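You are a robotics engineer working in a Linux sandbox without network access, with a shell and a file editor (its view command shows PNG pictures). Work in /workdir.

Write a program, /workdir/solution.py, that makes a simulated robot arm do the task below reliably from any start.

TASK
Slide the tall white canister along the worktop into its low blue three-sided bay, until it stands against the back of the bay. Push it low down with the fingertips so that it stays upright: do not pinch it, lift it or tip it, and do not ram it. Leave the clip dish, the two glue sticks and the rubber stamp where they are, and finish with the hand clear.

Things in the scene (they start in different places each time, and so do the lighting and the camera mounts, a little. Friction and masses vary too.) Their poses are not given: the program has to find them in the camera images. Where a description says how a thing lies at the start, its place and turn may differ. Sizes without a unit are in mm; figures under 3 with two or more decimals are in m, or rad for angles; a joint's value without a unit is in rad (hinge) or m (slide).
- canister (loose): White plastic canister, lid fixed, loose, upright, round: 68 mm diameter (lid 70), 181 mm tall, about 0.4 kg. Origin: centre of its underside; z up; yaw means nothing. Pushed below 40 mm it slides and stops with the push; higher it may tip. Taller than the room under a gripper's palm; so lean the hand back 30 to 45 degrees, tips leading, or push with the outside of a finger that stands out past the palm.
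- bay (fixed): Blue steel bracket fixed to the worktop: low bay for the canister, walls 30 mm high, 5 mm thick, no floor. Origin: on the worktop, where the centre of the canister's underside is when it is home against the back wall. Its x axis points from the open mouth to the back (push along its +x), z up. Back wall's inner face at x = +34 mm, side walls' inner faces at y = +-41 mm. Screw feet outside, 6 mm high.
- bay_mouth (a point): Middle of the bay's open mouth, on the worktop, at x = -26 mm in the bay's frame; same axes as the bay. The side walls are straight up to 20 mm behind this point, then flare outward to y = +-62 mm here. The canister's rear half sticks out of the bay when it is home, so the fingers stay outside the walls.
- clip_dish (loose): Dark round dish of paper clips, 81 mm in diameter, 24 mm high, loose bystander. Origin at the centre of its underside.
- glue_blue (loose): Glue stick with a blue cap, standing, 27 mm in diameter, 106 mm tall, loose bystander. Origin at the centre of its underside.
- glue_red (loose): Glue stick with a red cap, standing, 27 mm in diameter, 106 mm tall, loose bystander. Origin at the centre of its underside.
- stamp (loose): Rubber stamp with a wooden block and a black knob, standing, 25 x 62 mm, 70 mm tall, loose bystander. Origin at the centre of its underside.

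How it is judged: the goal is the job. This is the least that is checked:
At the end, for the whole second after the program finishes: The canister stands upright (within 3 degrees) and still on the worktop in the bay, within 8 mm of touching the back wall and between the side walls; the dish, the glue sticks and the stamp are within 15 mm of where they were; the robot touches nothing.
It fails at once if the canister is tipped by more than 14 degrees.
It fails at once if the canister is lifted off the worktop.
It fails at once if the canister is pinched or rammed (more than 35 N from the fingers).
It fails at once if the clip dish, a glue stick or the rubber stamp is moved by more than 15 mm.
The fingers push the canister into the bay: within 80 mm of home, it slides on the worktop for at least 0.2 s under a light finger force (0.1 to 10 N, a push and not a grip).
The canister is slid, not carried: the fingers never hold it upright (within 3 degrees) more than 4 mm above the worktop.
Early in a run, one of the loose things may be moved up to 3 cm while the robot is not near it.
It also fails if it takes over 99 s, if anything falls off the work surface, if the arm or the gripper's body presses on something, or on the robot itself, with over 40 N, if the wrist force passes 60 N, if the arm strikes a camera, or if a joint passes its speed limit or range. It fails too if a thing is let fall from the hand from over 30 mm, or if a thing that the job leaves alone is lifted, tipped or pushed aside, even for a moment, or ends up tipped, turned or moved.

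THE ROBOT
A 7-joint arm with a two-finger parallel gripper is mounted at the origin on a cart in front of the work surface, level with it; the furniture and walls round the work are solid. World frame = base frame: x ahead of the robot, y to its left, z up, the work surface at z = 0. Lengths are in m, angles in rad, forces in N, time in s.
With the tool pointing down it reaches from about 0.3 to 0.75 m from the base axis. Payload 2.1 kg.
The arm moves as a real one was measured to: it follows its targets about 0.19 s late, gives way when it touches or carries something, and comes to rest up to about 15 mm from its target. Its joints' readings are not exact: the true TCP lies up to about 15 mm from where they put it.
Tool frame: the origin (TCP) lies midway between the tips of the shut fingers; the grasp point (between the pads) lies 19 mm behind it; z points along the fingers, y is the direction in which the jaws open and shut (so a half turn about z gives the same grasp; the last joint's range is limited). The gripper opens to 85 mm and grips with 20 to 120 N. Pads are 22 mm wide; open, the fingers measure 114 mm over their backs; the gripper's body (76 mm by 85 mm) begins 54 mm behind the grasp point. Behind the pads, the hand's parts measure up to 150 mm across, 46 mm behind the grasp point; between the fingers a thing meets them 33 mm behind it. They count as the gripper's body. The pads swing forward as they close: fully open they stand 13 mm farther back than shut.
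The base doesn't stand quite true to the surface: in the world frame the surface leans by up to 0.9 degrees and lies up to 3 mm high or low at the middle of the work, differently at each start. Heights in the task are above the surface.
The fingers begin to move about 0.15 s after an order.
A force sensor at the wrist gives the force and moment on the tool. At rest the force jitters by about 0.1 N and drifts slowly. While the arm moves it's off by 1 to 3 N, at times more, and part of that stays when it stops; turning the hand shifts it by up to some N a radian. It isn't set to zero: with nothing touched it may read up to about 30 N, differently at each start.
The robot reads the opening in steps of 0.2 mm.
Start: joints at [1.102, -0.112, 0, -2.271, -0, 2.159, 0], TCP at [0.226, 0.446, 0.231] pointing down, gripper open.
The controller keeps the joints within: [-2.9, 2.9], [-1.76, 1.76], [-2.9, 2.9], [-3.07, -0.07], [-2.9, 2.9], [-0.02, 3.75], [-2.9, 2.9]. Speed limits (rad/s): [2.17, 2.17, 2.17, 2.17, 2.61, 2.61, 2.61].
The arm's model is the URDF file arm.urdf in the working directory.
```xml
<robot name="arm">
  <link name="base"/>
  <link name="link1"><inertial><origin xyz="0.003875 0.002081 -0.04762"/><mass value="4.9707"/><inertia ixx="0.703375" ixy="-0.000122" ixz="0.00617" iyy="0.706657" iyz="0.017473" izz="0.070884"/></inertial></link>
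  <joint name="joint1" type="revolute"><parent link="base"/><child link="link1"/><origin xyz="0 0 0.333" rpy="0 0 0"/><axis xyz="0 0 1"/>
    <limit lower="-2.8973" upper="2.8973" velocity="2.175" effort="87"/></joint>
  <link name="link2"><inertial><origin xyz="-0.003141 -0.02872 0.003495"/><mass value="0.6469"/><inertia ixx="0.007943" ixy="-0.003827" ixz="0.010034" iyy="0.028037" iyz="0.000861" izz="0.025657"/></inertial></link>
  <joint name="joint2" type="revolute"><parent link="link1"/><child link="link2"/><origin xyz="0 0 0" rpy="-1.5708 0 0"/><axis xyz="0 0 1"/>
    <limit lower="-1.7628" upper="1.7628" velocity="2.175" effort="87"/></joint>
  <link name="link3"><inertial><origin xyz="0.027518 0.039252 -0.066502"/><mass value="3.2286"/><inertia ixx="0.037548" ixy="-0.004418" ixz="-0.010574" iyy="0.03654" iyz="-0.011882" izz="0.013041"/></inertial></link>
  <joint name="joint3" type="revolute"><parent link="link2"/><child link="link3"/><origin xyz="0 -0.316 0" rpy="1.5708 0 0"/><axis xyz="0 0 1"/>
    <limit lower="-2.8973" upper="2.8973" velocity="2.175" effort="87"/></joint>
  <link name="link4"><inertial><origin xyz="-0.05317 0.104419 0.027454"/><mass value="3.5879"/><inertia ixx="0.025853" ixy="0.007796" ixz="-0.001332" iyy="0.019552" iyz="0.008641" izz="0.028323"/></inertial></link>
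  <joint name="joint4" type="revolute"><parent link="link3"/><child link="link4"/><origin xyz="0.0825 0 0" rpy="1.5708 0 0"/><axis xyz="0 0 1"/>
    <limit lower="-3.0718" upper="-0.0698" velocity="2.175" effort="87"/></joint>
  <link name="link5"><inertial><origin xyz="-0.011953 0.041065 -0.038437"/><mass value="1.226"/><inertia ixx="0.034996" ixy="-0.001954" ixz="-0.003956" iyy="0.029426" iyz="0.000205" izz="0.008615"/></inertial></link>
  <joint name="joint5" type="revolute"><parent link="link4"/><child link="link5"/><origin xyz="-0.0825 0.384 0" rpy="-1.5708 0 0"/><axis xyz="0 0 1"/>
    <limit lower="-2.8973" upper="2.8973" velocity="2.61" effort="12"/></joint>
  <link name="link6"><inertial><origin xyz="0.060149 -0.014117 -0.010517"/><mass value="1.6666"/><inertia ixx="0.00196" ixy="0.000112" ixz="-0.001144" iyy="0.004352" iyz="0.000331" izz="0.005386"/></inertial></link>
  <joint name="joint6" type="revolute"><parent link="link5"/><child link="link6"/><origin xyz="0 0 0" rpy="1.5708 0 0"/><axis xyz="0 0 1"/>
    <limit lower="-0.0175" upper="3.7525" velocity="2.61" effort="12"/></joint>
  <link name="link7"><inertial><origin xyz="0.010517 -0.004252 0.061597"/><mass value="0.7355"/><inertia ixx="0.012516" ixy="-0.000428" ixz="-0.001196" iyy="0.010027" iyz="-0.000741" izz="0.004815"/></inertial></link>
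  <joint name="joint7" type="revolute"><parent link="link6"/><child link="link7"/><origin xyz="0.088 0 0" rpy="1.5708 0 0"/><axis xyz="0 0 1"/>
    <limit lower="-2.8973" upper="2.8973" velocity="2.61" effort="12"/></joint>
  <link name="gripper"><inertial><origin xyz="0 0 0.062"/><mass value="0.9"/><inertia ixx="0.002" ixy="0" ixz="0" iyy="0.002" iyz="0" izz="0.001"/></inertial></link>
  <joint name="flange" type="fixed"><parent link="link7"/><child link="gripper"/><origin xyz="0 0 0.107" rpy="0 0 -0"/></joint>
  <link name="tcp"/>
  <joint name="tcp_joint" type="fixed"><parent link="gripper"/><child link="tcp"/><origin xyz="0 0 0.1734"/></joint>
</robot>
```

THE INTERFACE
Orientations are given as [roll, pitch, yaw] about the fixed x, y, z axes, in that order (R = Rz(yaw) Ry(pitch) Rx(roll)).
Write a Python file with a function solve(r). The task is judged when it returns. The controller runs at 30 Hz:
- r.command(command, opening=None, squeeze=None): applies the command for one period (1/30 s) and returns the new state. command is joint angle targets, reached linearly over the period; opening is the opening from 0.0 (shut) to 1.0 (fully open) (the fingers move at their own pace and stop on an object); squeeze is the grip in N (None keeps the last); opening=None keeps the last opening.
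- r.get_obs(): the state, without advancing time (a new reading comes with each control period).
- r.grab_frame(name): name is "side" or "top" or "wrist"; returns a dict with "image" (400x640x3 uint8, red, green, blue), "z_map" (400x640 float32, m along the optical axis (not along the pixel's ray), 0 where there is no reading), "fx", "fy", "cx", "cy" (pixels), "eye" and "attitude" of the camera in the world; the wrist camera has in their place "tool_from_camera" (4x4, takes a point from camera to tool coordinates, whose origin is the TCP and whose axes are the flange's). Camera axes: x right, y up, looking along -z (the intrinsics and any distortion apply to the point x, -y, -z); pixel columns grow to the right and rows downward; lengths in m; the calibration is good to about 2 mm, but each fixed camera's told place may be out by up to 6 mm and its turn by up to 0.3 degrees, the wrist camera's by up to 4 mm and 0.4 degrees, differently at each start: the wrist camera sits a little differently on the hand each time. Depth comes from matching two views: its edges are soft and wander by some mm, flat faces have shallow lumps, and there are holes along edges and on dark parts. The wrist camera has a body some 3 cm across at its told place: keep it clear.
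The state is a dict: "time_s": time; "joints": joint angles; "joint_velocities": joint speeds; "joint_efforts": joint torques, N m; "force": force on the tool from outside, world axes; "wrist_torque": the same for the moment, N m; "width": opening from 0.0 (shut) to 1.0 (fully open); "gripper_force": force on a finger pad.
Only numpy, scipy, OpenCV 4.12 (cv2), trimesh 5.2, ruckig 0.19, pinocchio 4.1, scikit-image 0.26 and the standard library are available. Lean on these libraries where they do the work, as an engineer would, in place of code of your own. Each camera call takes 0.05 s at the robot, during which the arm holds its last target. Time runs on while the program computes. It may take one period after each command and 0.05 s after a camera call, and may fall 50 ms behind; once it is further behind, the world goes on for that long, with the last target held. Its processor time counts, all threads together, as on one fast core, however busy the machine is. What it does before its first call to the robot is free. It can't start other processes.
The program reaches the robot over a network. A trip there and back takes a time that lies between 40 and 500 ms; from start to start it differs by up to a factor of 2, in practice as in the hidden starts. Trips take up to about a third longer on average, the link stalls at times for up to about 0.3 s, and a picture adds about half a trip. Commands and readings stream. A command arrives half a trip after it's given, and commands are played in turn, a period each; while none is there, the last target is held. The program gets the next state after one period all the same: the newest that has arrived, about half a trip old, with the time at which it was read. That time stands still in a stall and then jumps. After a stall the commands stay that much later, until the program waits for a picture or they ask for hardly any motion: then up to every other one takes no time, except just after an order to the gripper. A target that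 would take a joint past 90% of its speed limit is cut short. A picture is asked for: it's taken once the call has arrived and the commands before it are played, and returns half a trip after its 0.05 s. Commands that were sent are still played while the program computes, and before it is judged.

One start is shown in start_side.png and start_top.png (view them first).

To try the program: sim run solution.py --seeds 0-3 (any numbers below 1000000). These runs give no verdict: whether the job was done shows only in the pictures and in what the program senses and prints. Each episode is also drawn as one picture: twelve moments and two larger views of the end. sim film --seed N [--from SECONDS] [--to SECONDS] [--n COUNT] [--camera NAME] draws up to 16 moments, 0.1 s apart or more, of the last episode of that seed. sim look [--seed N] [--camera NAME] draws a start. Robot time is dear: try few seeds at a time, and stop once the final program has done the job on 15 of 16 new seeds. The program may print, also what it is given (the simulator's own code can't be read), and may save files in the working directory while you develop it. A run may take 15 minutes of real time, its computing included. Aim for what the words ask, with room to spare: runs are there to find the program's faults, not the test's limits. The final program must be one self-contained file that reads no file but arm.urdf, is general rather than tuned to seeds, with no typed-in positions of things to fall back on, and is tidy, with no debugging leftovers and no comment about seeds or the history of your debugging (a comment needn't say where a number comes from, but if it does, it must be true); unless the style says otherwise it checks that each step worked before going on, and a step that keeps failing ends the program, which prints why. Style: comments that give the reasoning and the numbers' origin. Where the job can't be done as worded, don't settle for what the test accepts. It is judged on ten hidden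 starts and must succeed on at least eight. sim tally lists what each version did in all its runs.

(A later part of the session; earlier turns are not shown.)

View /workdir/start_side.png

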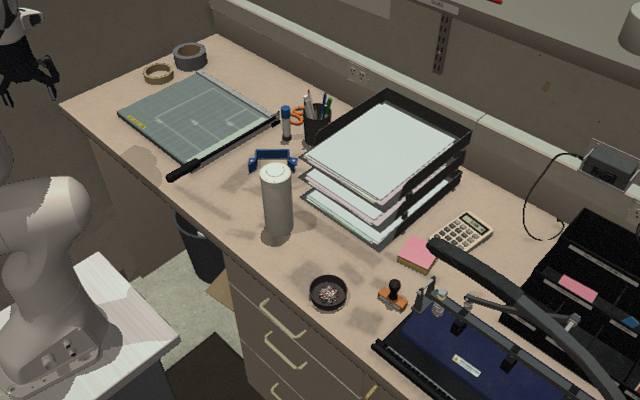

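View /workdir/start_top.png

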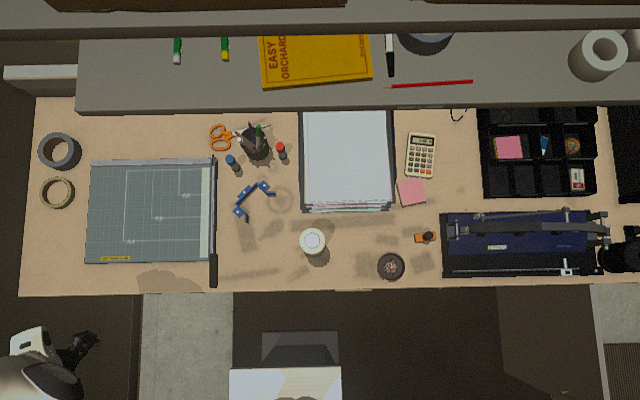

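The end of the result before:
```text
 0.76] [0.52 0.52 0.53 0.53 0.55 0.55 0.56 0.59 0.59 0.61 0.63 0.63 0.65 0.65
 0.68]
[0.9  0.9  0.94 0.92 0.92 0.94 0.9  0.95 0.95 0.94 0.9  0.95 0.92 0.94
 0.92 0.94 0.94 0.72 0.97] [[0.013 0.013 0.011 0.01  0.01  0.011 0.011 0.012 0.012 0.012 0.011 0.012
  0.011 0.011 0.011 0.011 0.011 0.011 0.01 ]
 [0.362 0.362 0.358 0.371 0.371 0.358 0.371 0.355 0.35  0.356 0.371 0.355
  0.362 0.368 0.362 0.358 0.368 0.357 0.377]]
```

```bash
cd /workdir; md5sum solution.py; sim run solution.py --seeds 5000-5003 > f1.txt; grep -v drawn f1.txt; grep -q stopped f1.txt || { sim run solution.py --seeds 5004-5007 > f2.txt; grep -v drawn f2.txt; }
```

```text
9b00b871b31b0f80249b1ebf4e488acb  solution.py
seed 5000: ran (63.14 s, 1.48 s of it while the program computed)
  peaks (forces smoothed over 0.04 s; joint_speed as a share of its limit): {'wrist_N': 6.92, 'joint_speed': 0.38}
  printed:
    route: 124 mm, yaw 69 to 41, docking at 41 deg; room for the hand 57 mm, for the canister 30 mm
    route: 123 mm, yaw 69 to 60, docking at 41 deg; room for the hand 44 mm, for the canister 28 mm
    canister 66.2 mm from the back wall, -5.8 mm off the bay's axis
    canister -1.9 mm from the back wall, -1.3 mm off the bay's axis
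    done: the canister stands against the back of the bay
seed 5001: ran (61.67 s, 1.41 s of it while the program computed)
  peaks (forces smoothed over 0.04 s; joint_speed as a share of its limit): {'wrist_N': 6.31, 'joint_speed': 0.38}
  printed:
    route: 142 mm, yaw 66 to 58, docking at 38 deg; room for the hand 33 mm, for the canister 32 mm
    route: 169 mm, yaw 66 to 56, docking at 38 deg; room for the hand 31 mm, for the canister 32 mm
    canister 66.9 mm from the back wall, -4.1 mm off the bay's axis
    canister -1.9 mm from the back wall, -1.1 mm off the bay's axis
    done: the canister stands against the back of the bay
seed 5002: ran (68.66 s, 1.55 s of it while the program computed)
  peaks (forces smoothed over 0.04 s; joint_speed as a share of its limit): {'wrist_N': 6.32, 'joint_speed': 0.38}
  printed:
    route: 148 mm, yaw 62 to 50, docking at 27 deg; room for the hand 39 mm, for the canister 31 mm
    route: 175 mm, yaw 62 to 50, docking at 27 deg; room for the hand 23 mm, for the canister 31 mm
    canister 67.1 mm from the back wall, -3.8 mm off the bay's axis
    canister -2.2 mm from the back wall, 0.1 mm off the bay's axis
    done: the canister stands against the back of the bay
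seed 5003: ran (66.33 s, 1.64 s of it while the program computed)
  peaks (forces smoothed over 0.04 s; joint_speed as a share of its limit): {'wrist_N': 6.18, 'joint_speed': 0.38}
  printed:
    route: 151 mm, yaw 72 to 30, docking at 30 deg; room for the hand 69 mm, for the canister 32 mm
    route: 136 mm, yaw 51 to 30, docking at 30 deg; room for the hand 69 mm, for the canister 24 mm
    route: 136 mm, yaw 51 to 30, docking at 30 deg; room for the hand 69 mm, for the canister 24 mm
    canister 64.2 mm from the back wall, -1.0 mm off the bay's axis
    canister -2.0 mm from the back wall, -1.0 mm off the bay's axis
    done: the canister stands against the back of the bay
4 run
seed 5004: ran (62.52 s, 1.48 s of it while the program computed)
  peaks (forces smoothed over 0.04 s; joint_speed as a share of its limit): {'wrist_N': 7.12, 'joint_speed': 0.38}
  printed:
    route: 136 mm, yaw 60 to 40, docking at 40 deg; room for the hand 69 mm, for the canister 31 mm
    route: 147 mm, yaw 60 to 55, docking at 40 deg; room for the hand 48 mm, for the canister 31 mm
    canister 68.2 mm from the back wall, -4.0 mm off the bay's axis
    canister -1.7 mm from the back wall, 0.1 mm off the bay's axis
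    done: the canister stands against the back of the bay
seed 5005: ran (56.47 s, 2.24 s of it while the program computed)
  peaks (forces smoothed over 0.04 s; joint_speed as a share of its limit): {'wrist_N': 6.82, 'joint_speed': 0.38}
  printed:
    route: 74 mm, yaw 66 to 38, docking at 38 deg; room for the hand 69 mm, for the canister 34 mm
    route: 5 mm, yaw 38 to 38, docking at 38 deg; room for the hand 99 mm, for the canister 43 mm
    route: 48 mm, yaw 52 to 54, docking at 38 deg; room for the hand 58 mm, for the canister 31 mm
    canister 64.3 mm from the back wall, -2.4 mm off the bay's axis
    canister -2.1 mm from the back wall, -0.3 mm off the bay's axis
    done: the canister stands against the back of the bay
seed 5006: ran (67.87 s, 1.78 s of it while the program computed)
  peaks (forces smoothed over 0.04 s; joint_speed as a share of its limit): {'wrist_N': 6.16, 'joint_speed': 0.38}
  printed:
    route: 160 mm, yaw 76 to 34, docking at 34 deg; room for the hand 69 mm, for the canister 32 mm
    route: 160 mm, yaw 48 to 34, docking at 34 deg; room for the hand 68 mm, for the canister 29 mm
    route: 161 mm, yaw 48 to 34, docking at 34 deg; room for the hand 69 mm, for the canister 28 mm
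    canister 65.5 mm from the back wall, -1.5 mm off the bay's axis
    canister -1.5 mm from the back wall, 0.7 mm off the bay's axis
    done: the canister stands against the back of the bay
seed 5007: ran (79.35 s, 1.58 s of it while the program computed)
  peaks (forces smoothed over 0.04 s; joint_speed as a share of its limit): {'wrist_N': 7.25, 'joint_speed': 0.38}
  printed:
    route: 273 mm, yaw 58 to 37, docking at 37 deg; room for the hand 20 mm, for the canister 30 mm
    route: 376 mm, yaw -5 to 37, docking at 37 deg; room for the hand 5 mm, for the canister 19 mm
    route: 375 mm, yaw -5 to 37, docking at 37 deg; room for the hand 5 mm, for the canister 22 mm
    canister 68.2 mm from the back wall, 1.6 mm off the bay's axis
    canister -2.1 mm from the back wall, -0.4 mm off the bay's axis
    done: the canister stands against the back of the bay
4 run
```

```bash
cd /workdir; sim run solution.py --seeds 5008-5011 > f3.txt; grep -v drawn f3.txt; grep -q stopped f3.txt || { sim run solution.py --seeds 5012-5015 > f4.txt; grep -v drawn f4.txt; }; grep -h drawn f[1-4].txt | head -8; sim film --seed 5007 --from 12 --to 36 --n 16 --camera wrist
```

```text
seed 5008: ran (57.19 s, 1.48 s of it while the program computed)
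  peaks (forces smoothed over 0.04 s; joint_speed as a share of its limit): {'wrist_N': 6.91, 'joint_speed': 0.38}
  printed:
    route: 120 mm, yaw 56 to 28, docking at 28 deg; room for the hand 47 mm, for the canister 26 mm
    route: 127 mm, yaw 56 to 28, docking at 28 deg; room for the hand 47 mm, for the canister 25 mm
    canister 69.6 mm from the back wall, 4.2 mm off the bay's axis
    canister -2.0 mm from the back wall, -0.8 mm off the bay's axis
    done: the canister stands against the back of the bay
seed 5009: ran (69.54 s, 1.5 s of it while the program computed)
  peaks (forces smoothed over 0.04 s; joint_speed as a share of its limit): {'wrist_N': 6.45, 'joint_speed': 0.38}
  printed:
    route: 270 mm, yaw 58 to 30, docking at 30 deg; room for the hand 29 mm, for the canister 31 mm
    route: 292 mm, yaw 58 to 30, docking at 30 deg; room for the hand 20 mm, for the canister 31 mm
    canister 69.7 mm from the back wall, -3.9 mm off the bay's axis
    canister -2.4 mm from the back wall, -0.6 mm off the bay's axis
    done: the canister stands against the back of the bay
seed 5010: ran (63.83 s, 1.62 s of it while the program computed)
  peaks (forces smoothed over 0.04 s; joint_speed as a share of its limit): {'wrist_N': 6.03, 'joint_speed': 0.38}
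  printed:
    route: 183 mm, yaw 85 to 63, docking at 36 deg; room for the hand 37 mm, for the canister 25 mm
    route: 196 mm, yaw 85 to 59, docking at 36 deg; room for the hand 38 mm, for the canister 28 mm
    canister 67.2 mm from the back wall, -8.4 mm off the bay's axis
    canister -2.1 mm from the back wall, -3.0 mm off the bay's axis
    done: the canister stands against the back of the bay
seed 5011: ran (63.67 s, 1.52 s of it while the program computed)
  peaks (forces smoothed over 0.04 s; joint_speed as a share of its limit): {'wrist_N': 6.32, 'joint_speed': 0.38}
  printed:
    route: 233 mm, yaw 55 to 48, docking at 27 deg; room for the hand 24 mm, for the canister 29 mm
    route: 220 mm, yaw 55 to 47, docking at 27 deg; room for the hand 31 mm, for the canister 32 mm
    canister 71.1 mm from the back wall, -5.8 mm off the bay's axis
    canister -2.0 mm from the back wall, -1.0 mm off the bay's axis
    done: the canister stands against the back of the bay
4 run
seed 5012: ran (68.7 s, 1.57 s of it while the program computed)
  peaks (forces smoothed over 0.04 s; joint_speed as a share of its limit): {'wrist_N': 6.61, 'joint_speed': 0.38}
  printed:
    route: 236 mm, yaw 63 to 35, docking at 34 deg; room for the hand 60 mm, for the canister 33 mm
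    route: 232 mm, yaw 63 to 35, docking at 34 deg; room for the hand 51 mm, for the canister 33 mm
    canister 68.2 mm from the back wall, -1.6 mm off the bay's axis
    canister -1.9 mm from the back wall, -0.1 mm off the bay's axis
    done: the canister stands against the back of the bay
seed 5013: ran (64.43 s, 1.52 s of it while the program computed)
  peaks (forces smoothed over 0.04 s; joint_speed as a share of its limit): {'wrist_N': 6.37, 'joint_speed': 0.38}
  printed:
    route: 199 mm, yaw 70 to 60, docking at 28 deg; room for the hand 20 mm, for the canister 30 mm
    route: 172 mm, yaw 77 to 59, docking at 28 deg; room for the hand 21 mm, for the canister 31 mm
    canister 64.6 mm from the back wall, -6.5 mm off the bay's axis
    canister -1.9 mm from the back wall, 0.2 mm off the bay's axis
    done: the canister stands against the back of the bay
seed 5014: ran (64.16 s, 1.77 s of it while the program computed)
  peaks (forces smoothed over 0.04 s; joint_speed as a share of its limit): {'wrist_N': 6.06, 'joint_speed': 0.38}
  printed:
    route: 127 mm, yaw 65 to 37, docking at 37 deg; room for the hand 65 mm, for the canister 30 mm
    route: 102 mm, yaw 44 to 37, docking at 37 deg; room for the hand 65 mm, for the canister 33 mm
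    route: 102 mm, yaw 44 to 37, docking at 37 deg; room for the hand 66 mm, for the canister 33 mm
    canister 64.3 mm from the back wall, -2.8 mm off the bay's axis
    canister -2.1 mm from the back wall, 0.4 mm off the bay's axis
    done: the canister stands against the back of the bay
seed 5015: ran (64.04 s, 1.5 s of it while the program computed)
  peaks (forces smoothed over 0.04 s; joint_speed as a share of its limit): {'wrist_N': 6.03, 'joint_speed': 0.38}
  printed:
    route: 191 mm, yaw 62 to 34, docking at 34 deg; room for the hand 62 mm, for the canister 33 mm
    route: 195 mm, yaw 48 to 34, docking at 34 deg; room for the hand 64 mm, for the canister 16 mm
    canister 72.9 mm from the back wall, -4.1 mm off the bay's axis
    canister -2.3 mm from the back wall, 0.5 mm off the bay's axis
    done: the canister stands against the back of the bay
4 run
seed 5000 drawn, picture: /workdir/pics/film_47_5000.png
seed 5001 drawn, picture: /workdir/pics/film_47_5001.png
seed 5002 drawn, picture: /workdir/pics/film_47_5002.png
seed 5003 drawn, picture: /workdir/pics/film_47_5003.png
seed 5004 drawn, picture: /workdir/pics/film_51_5004.png
seed 5005 drawn, picture: /workdir/pics/film_51_5005.png
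seed 5006 drawn, picture: /workdir/pics/film_51_5006.png
seed 5007 drawn, picture: /workdir/pics/film_51_5007.png
picture: /workdir/pics/part_1_5007.png
```

```bash
cd /workdir; cat > chk.py <<'E'
import subprocess,re,cv2,numpy as np
txt=''.join(open(f'f{i}.txt').read() for i in(1,2,3,4));tiles=[]
for s,T in re.findall(r'seed (\d+): ran \(([\d.]+) s',txt):
    o=subprocess.run(f'sim film --seed {s} --from 0 --to {T} --n 2 --camera top',shell=True,capture_output=True,text=True).stdout
    im=cv2.imread(o.split()[-1]);tiles.append((s,im))
print(tiles[0][1].shape);import pickle;pickle.dump(tiles,open('data/tiles.pk','wb'));cv2.imwrite('m.png',tiles[7][1])
E
python3 chk.py
```

View /workdir/pics/part_1_5007.png

View /workdir/m.png

```text
(450, 1200, 3)
```

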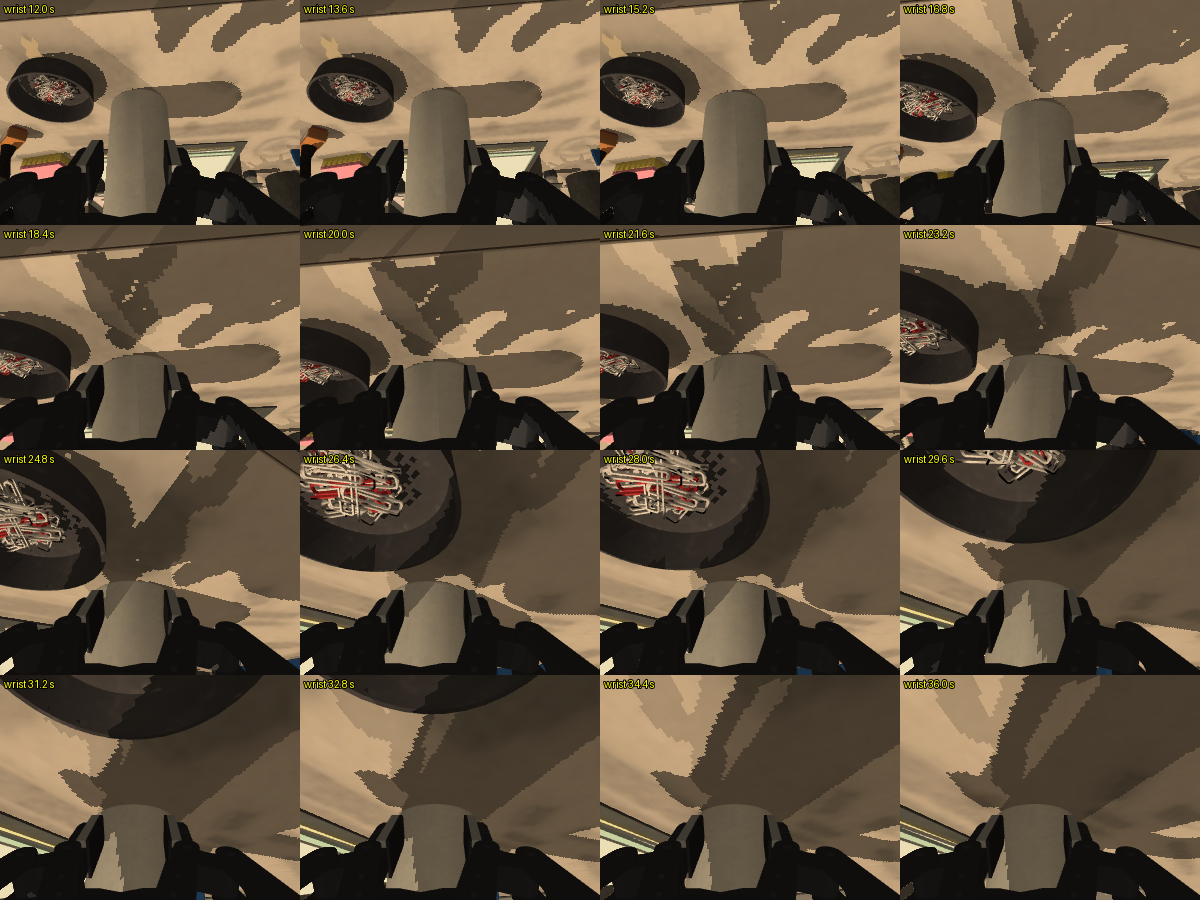

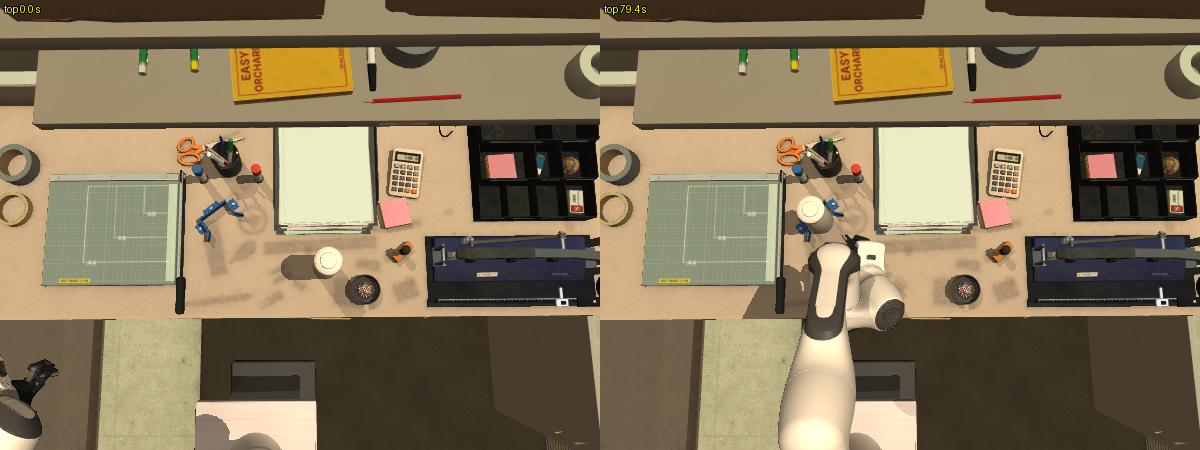

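```bash
cd /workdir; python3 - <<'E'
import pickle,cv2,numpy as np
T=pickle.load(open('data/tiles.pk','rb'));o=[]
for s,im in T:
    a,b=im[135:325,170:450],im[135:325,770:1050];d=np.clip(cv2.absdiff(a,b).astype(int)*3,0,255).astype('u1')
    t=np.hstack([b,d]).copy();cv2.putText(t,s,(2,185),0,.5,(0,255,255));o.append(t)
o+=[o[0]*0]*2
cv2.imwrite('m.png',cv2.resize(np.vstack([np.hstack(o[i:i+3]) for i in range(0,18,3)]),None,fx=1.15,fy=1.15))
E
sim tally | tail -30; md5sum solution.py; awk 'length>120' solution.py; grep -n -i "seed\|debug" solution.py
```

View /workdir/m.png

```text
versions 1-5: 8 runs
version 6, dev.py: 2 runs, on seeds 8,10; peak wrist force 6 N, highest fall 0 mm, largest shift of a thing to be left alone 0 mm
version 7, dev.py: 4 runs, on seeds 13,18,24,35; peak wrist force 7 N, highest fall 0 mm, largest shift of a thing to be left alone 0 mm
version 8, dev.py: 2 runs, on seeds 13,24; peak wrist force 7 N, highest fall 0 mm, largest shift of a thing to be left alone 0 mm
version 9, solution.py: 4 runs, on seeds 1000-1003; peak wrist force 7 N, highest fall 0 mm, largest shift of a thing to be left alone 0 mm
version 10, dev.py: 2 runs, on seeds 1000,1003; peak wrist force 6 N, highest fall 0 mm, largest shift of a thing to be left alone 0 mm
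version 11, dev.py: 3 runs, on seeds 10,1000,1003; peak wrist force 6 N, highest fall 0 mm, largest shift of a thing to be left alone 0 mm
version 12, solution.py: 4 runs, on seeds 2000-2003; peak wrist force 8 N, highest fall 0 mm, largest shift of a thing to be left alone 0 mm
version 13, dev.py: 1 runs, on seeds 2002; peak wrist force 2 N, highest fall 0 mm, largest shift of a thing to be left alone 0 mm
version 14, solution.py: 8 runs, on seeds 2002,3000-3006; peak wrist force 8 N, highest fall 0 mm, largest shift of a thing to be left alone 0 mm
version 15, dev.py: 1 runs, on seeds 3005; peak wrist force 1 N, highest fall 0 mm, largest shift of a thing to be left alone 0 mm
version 16, solution.py: 4 runs, on seeds 3005,4000-4002; peak wrist force 7 N, highest fall 0 mm, largest shift of a thing to be left alone 0 mm
version 17, solution.py as it stands: 16 runs, on seeds 5000-5015; peak wrist force 7 N, highest fall 0 mm, largest shift of a thing to be left alone 0 mm
9b00b871b31b0f80249b1ebf4e488acb  solution.py
```

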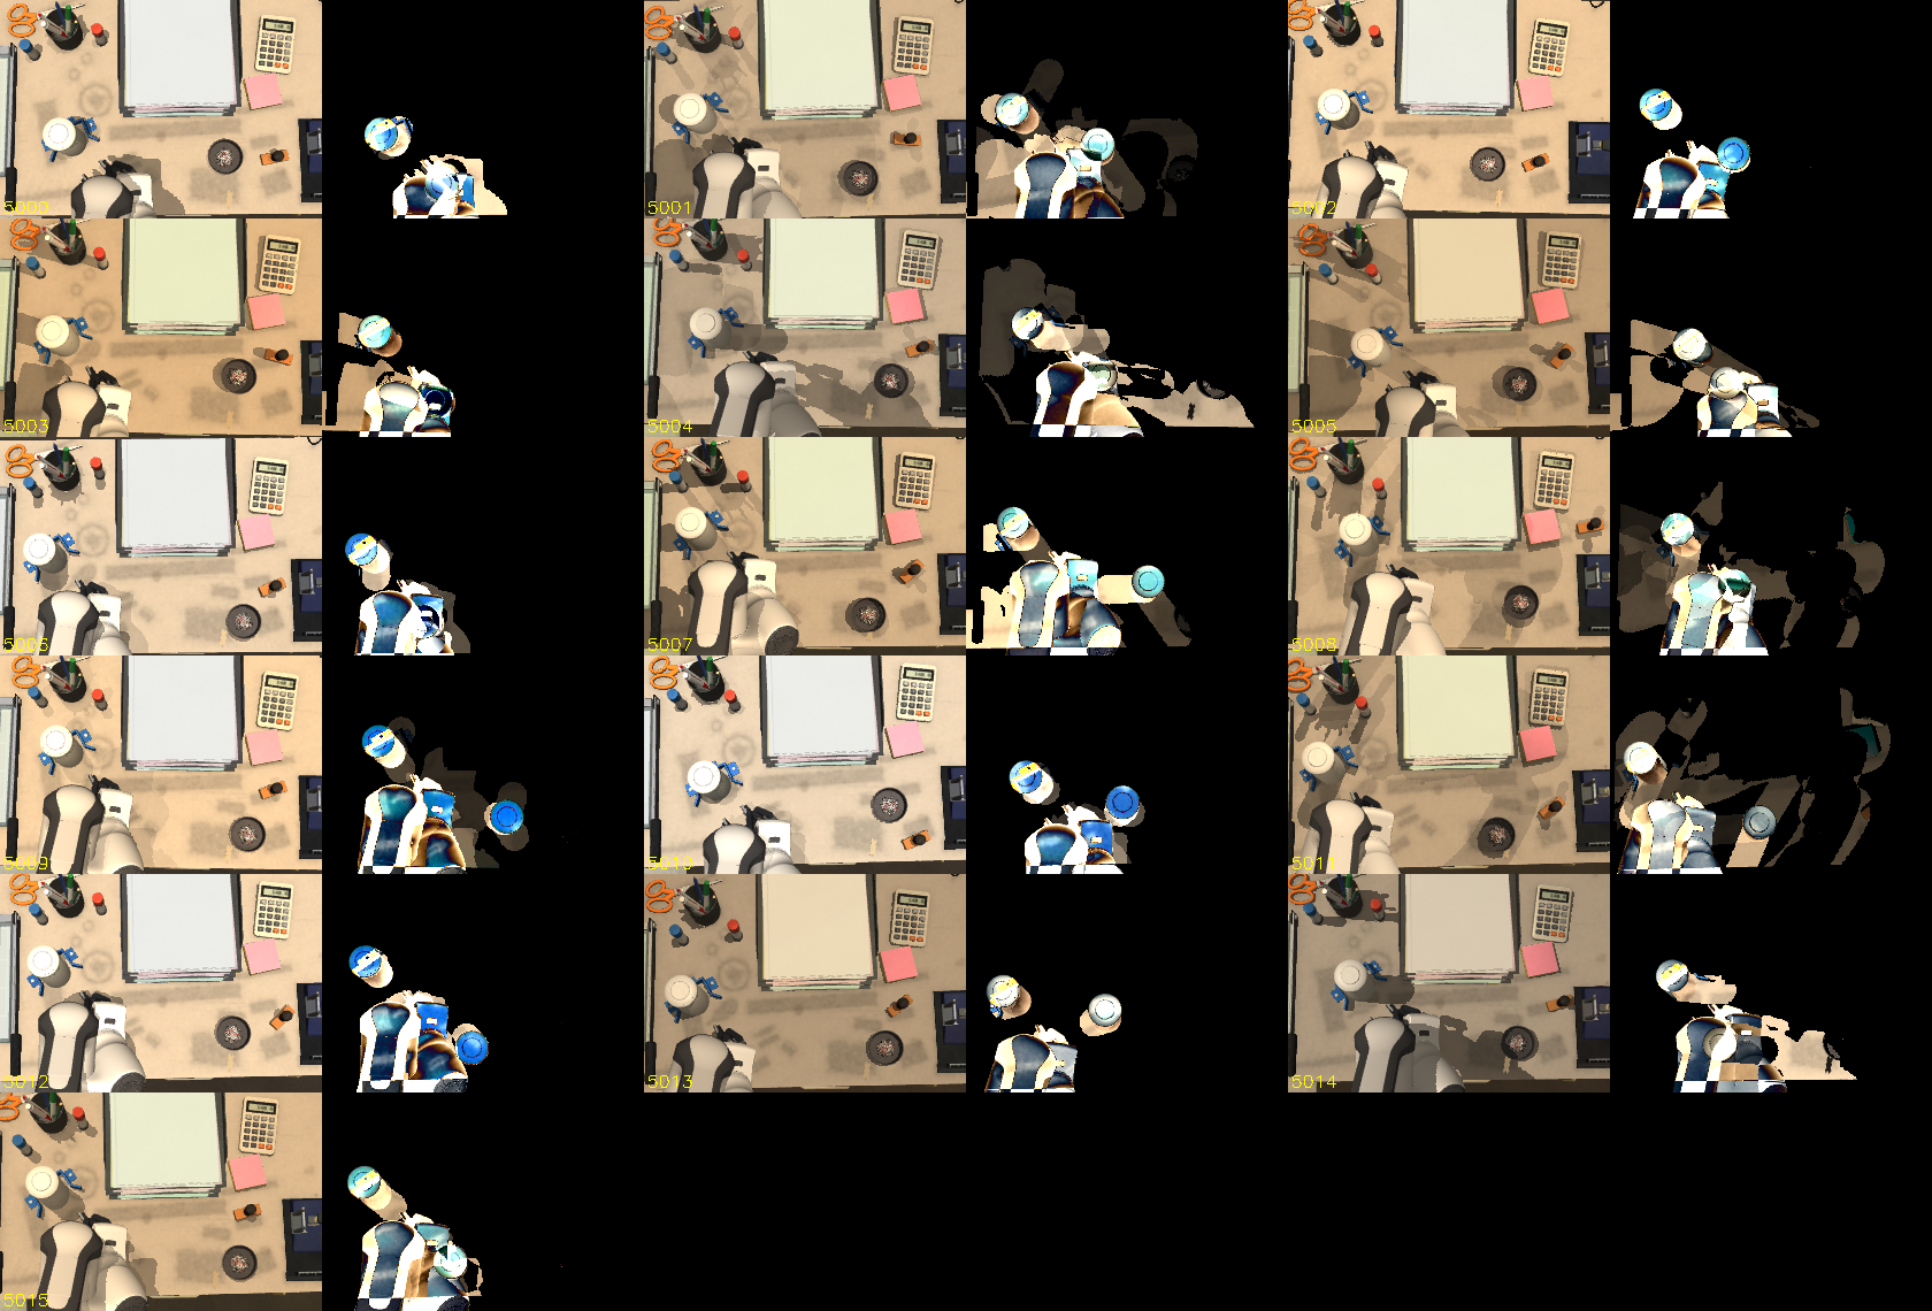

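```bash
cd /workdir; mkdir -p scratch; for f in *; do case $f in solution.py|arm.urdf|start_*.png|pics|scratch) ;; *) mv "$f" scratch/;; esac; done; ls; md5sum solution.py
```

```text
arm.urdf
pics
scratch
solution.py
start_side.png
start_top.png
9b00b871b31b0f80249b1ebf4e488acb  solution.py
```

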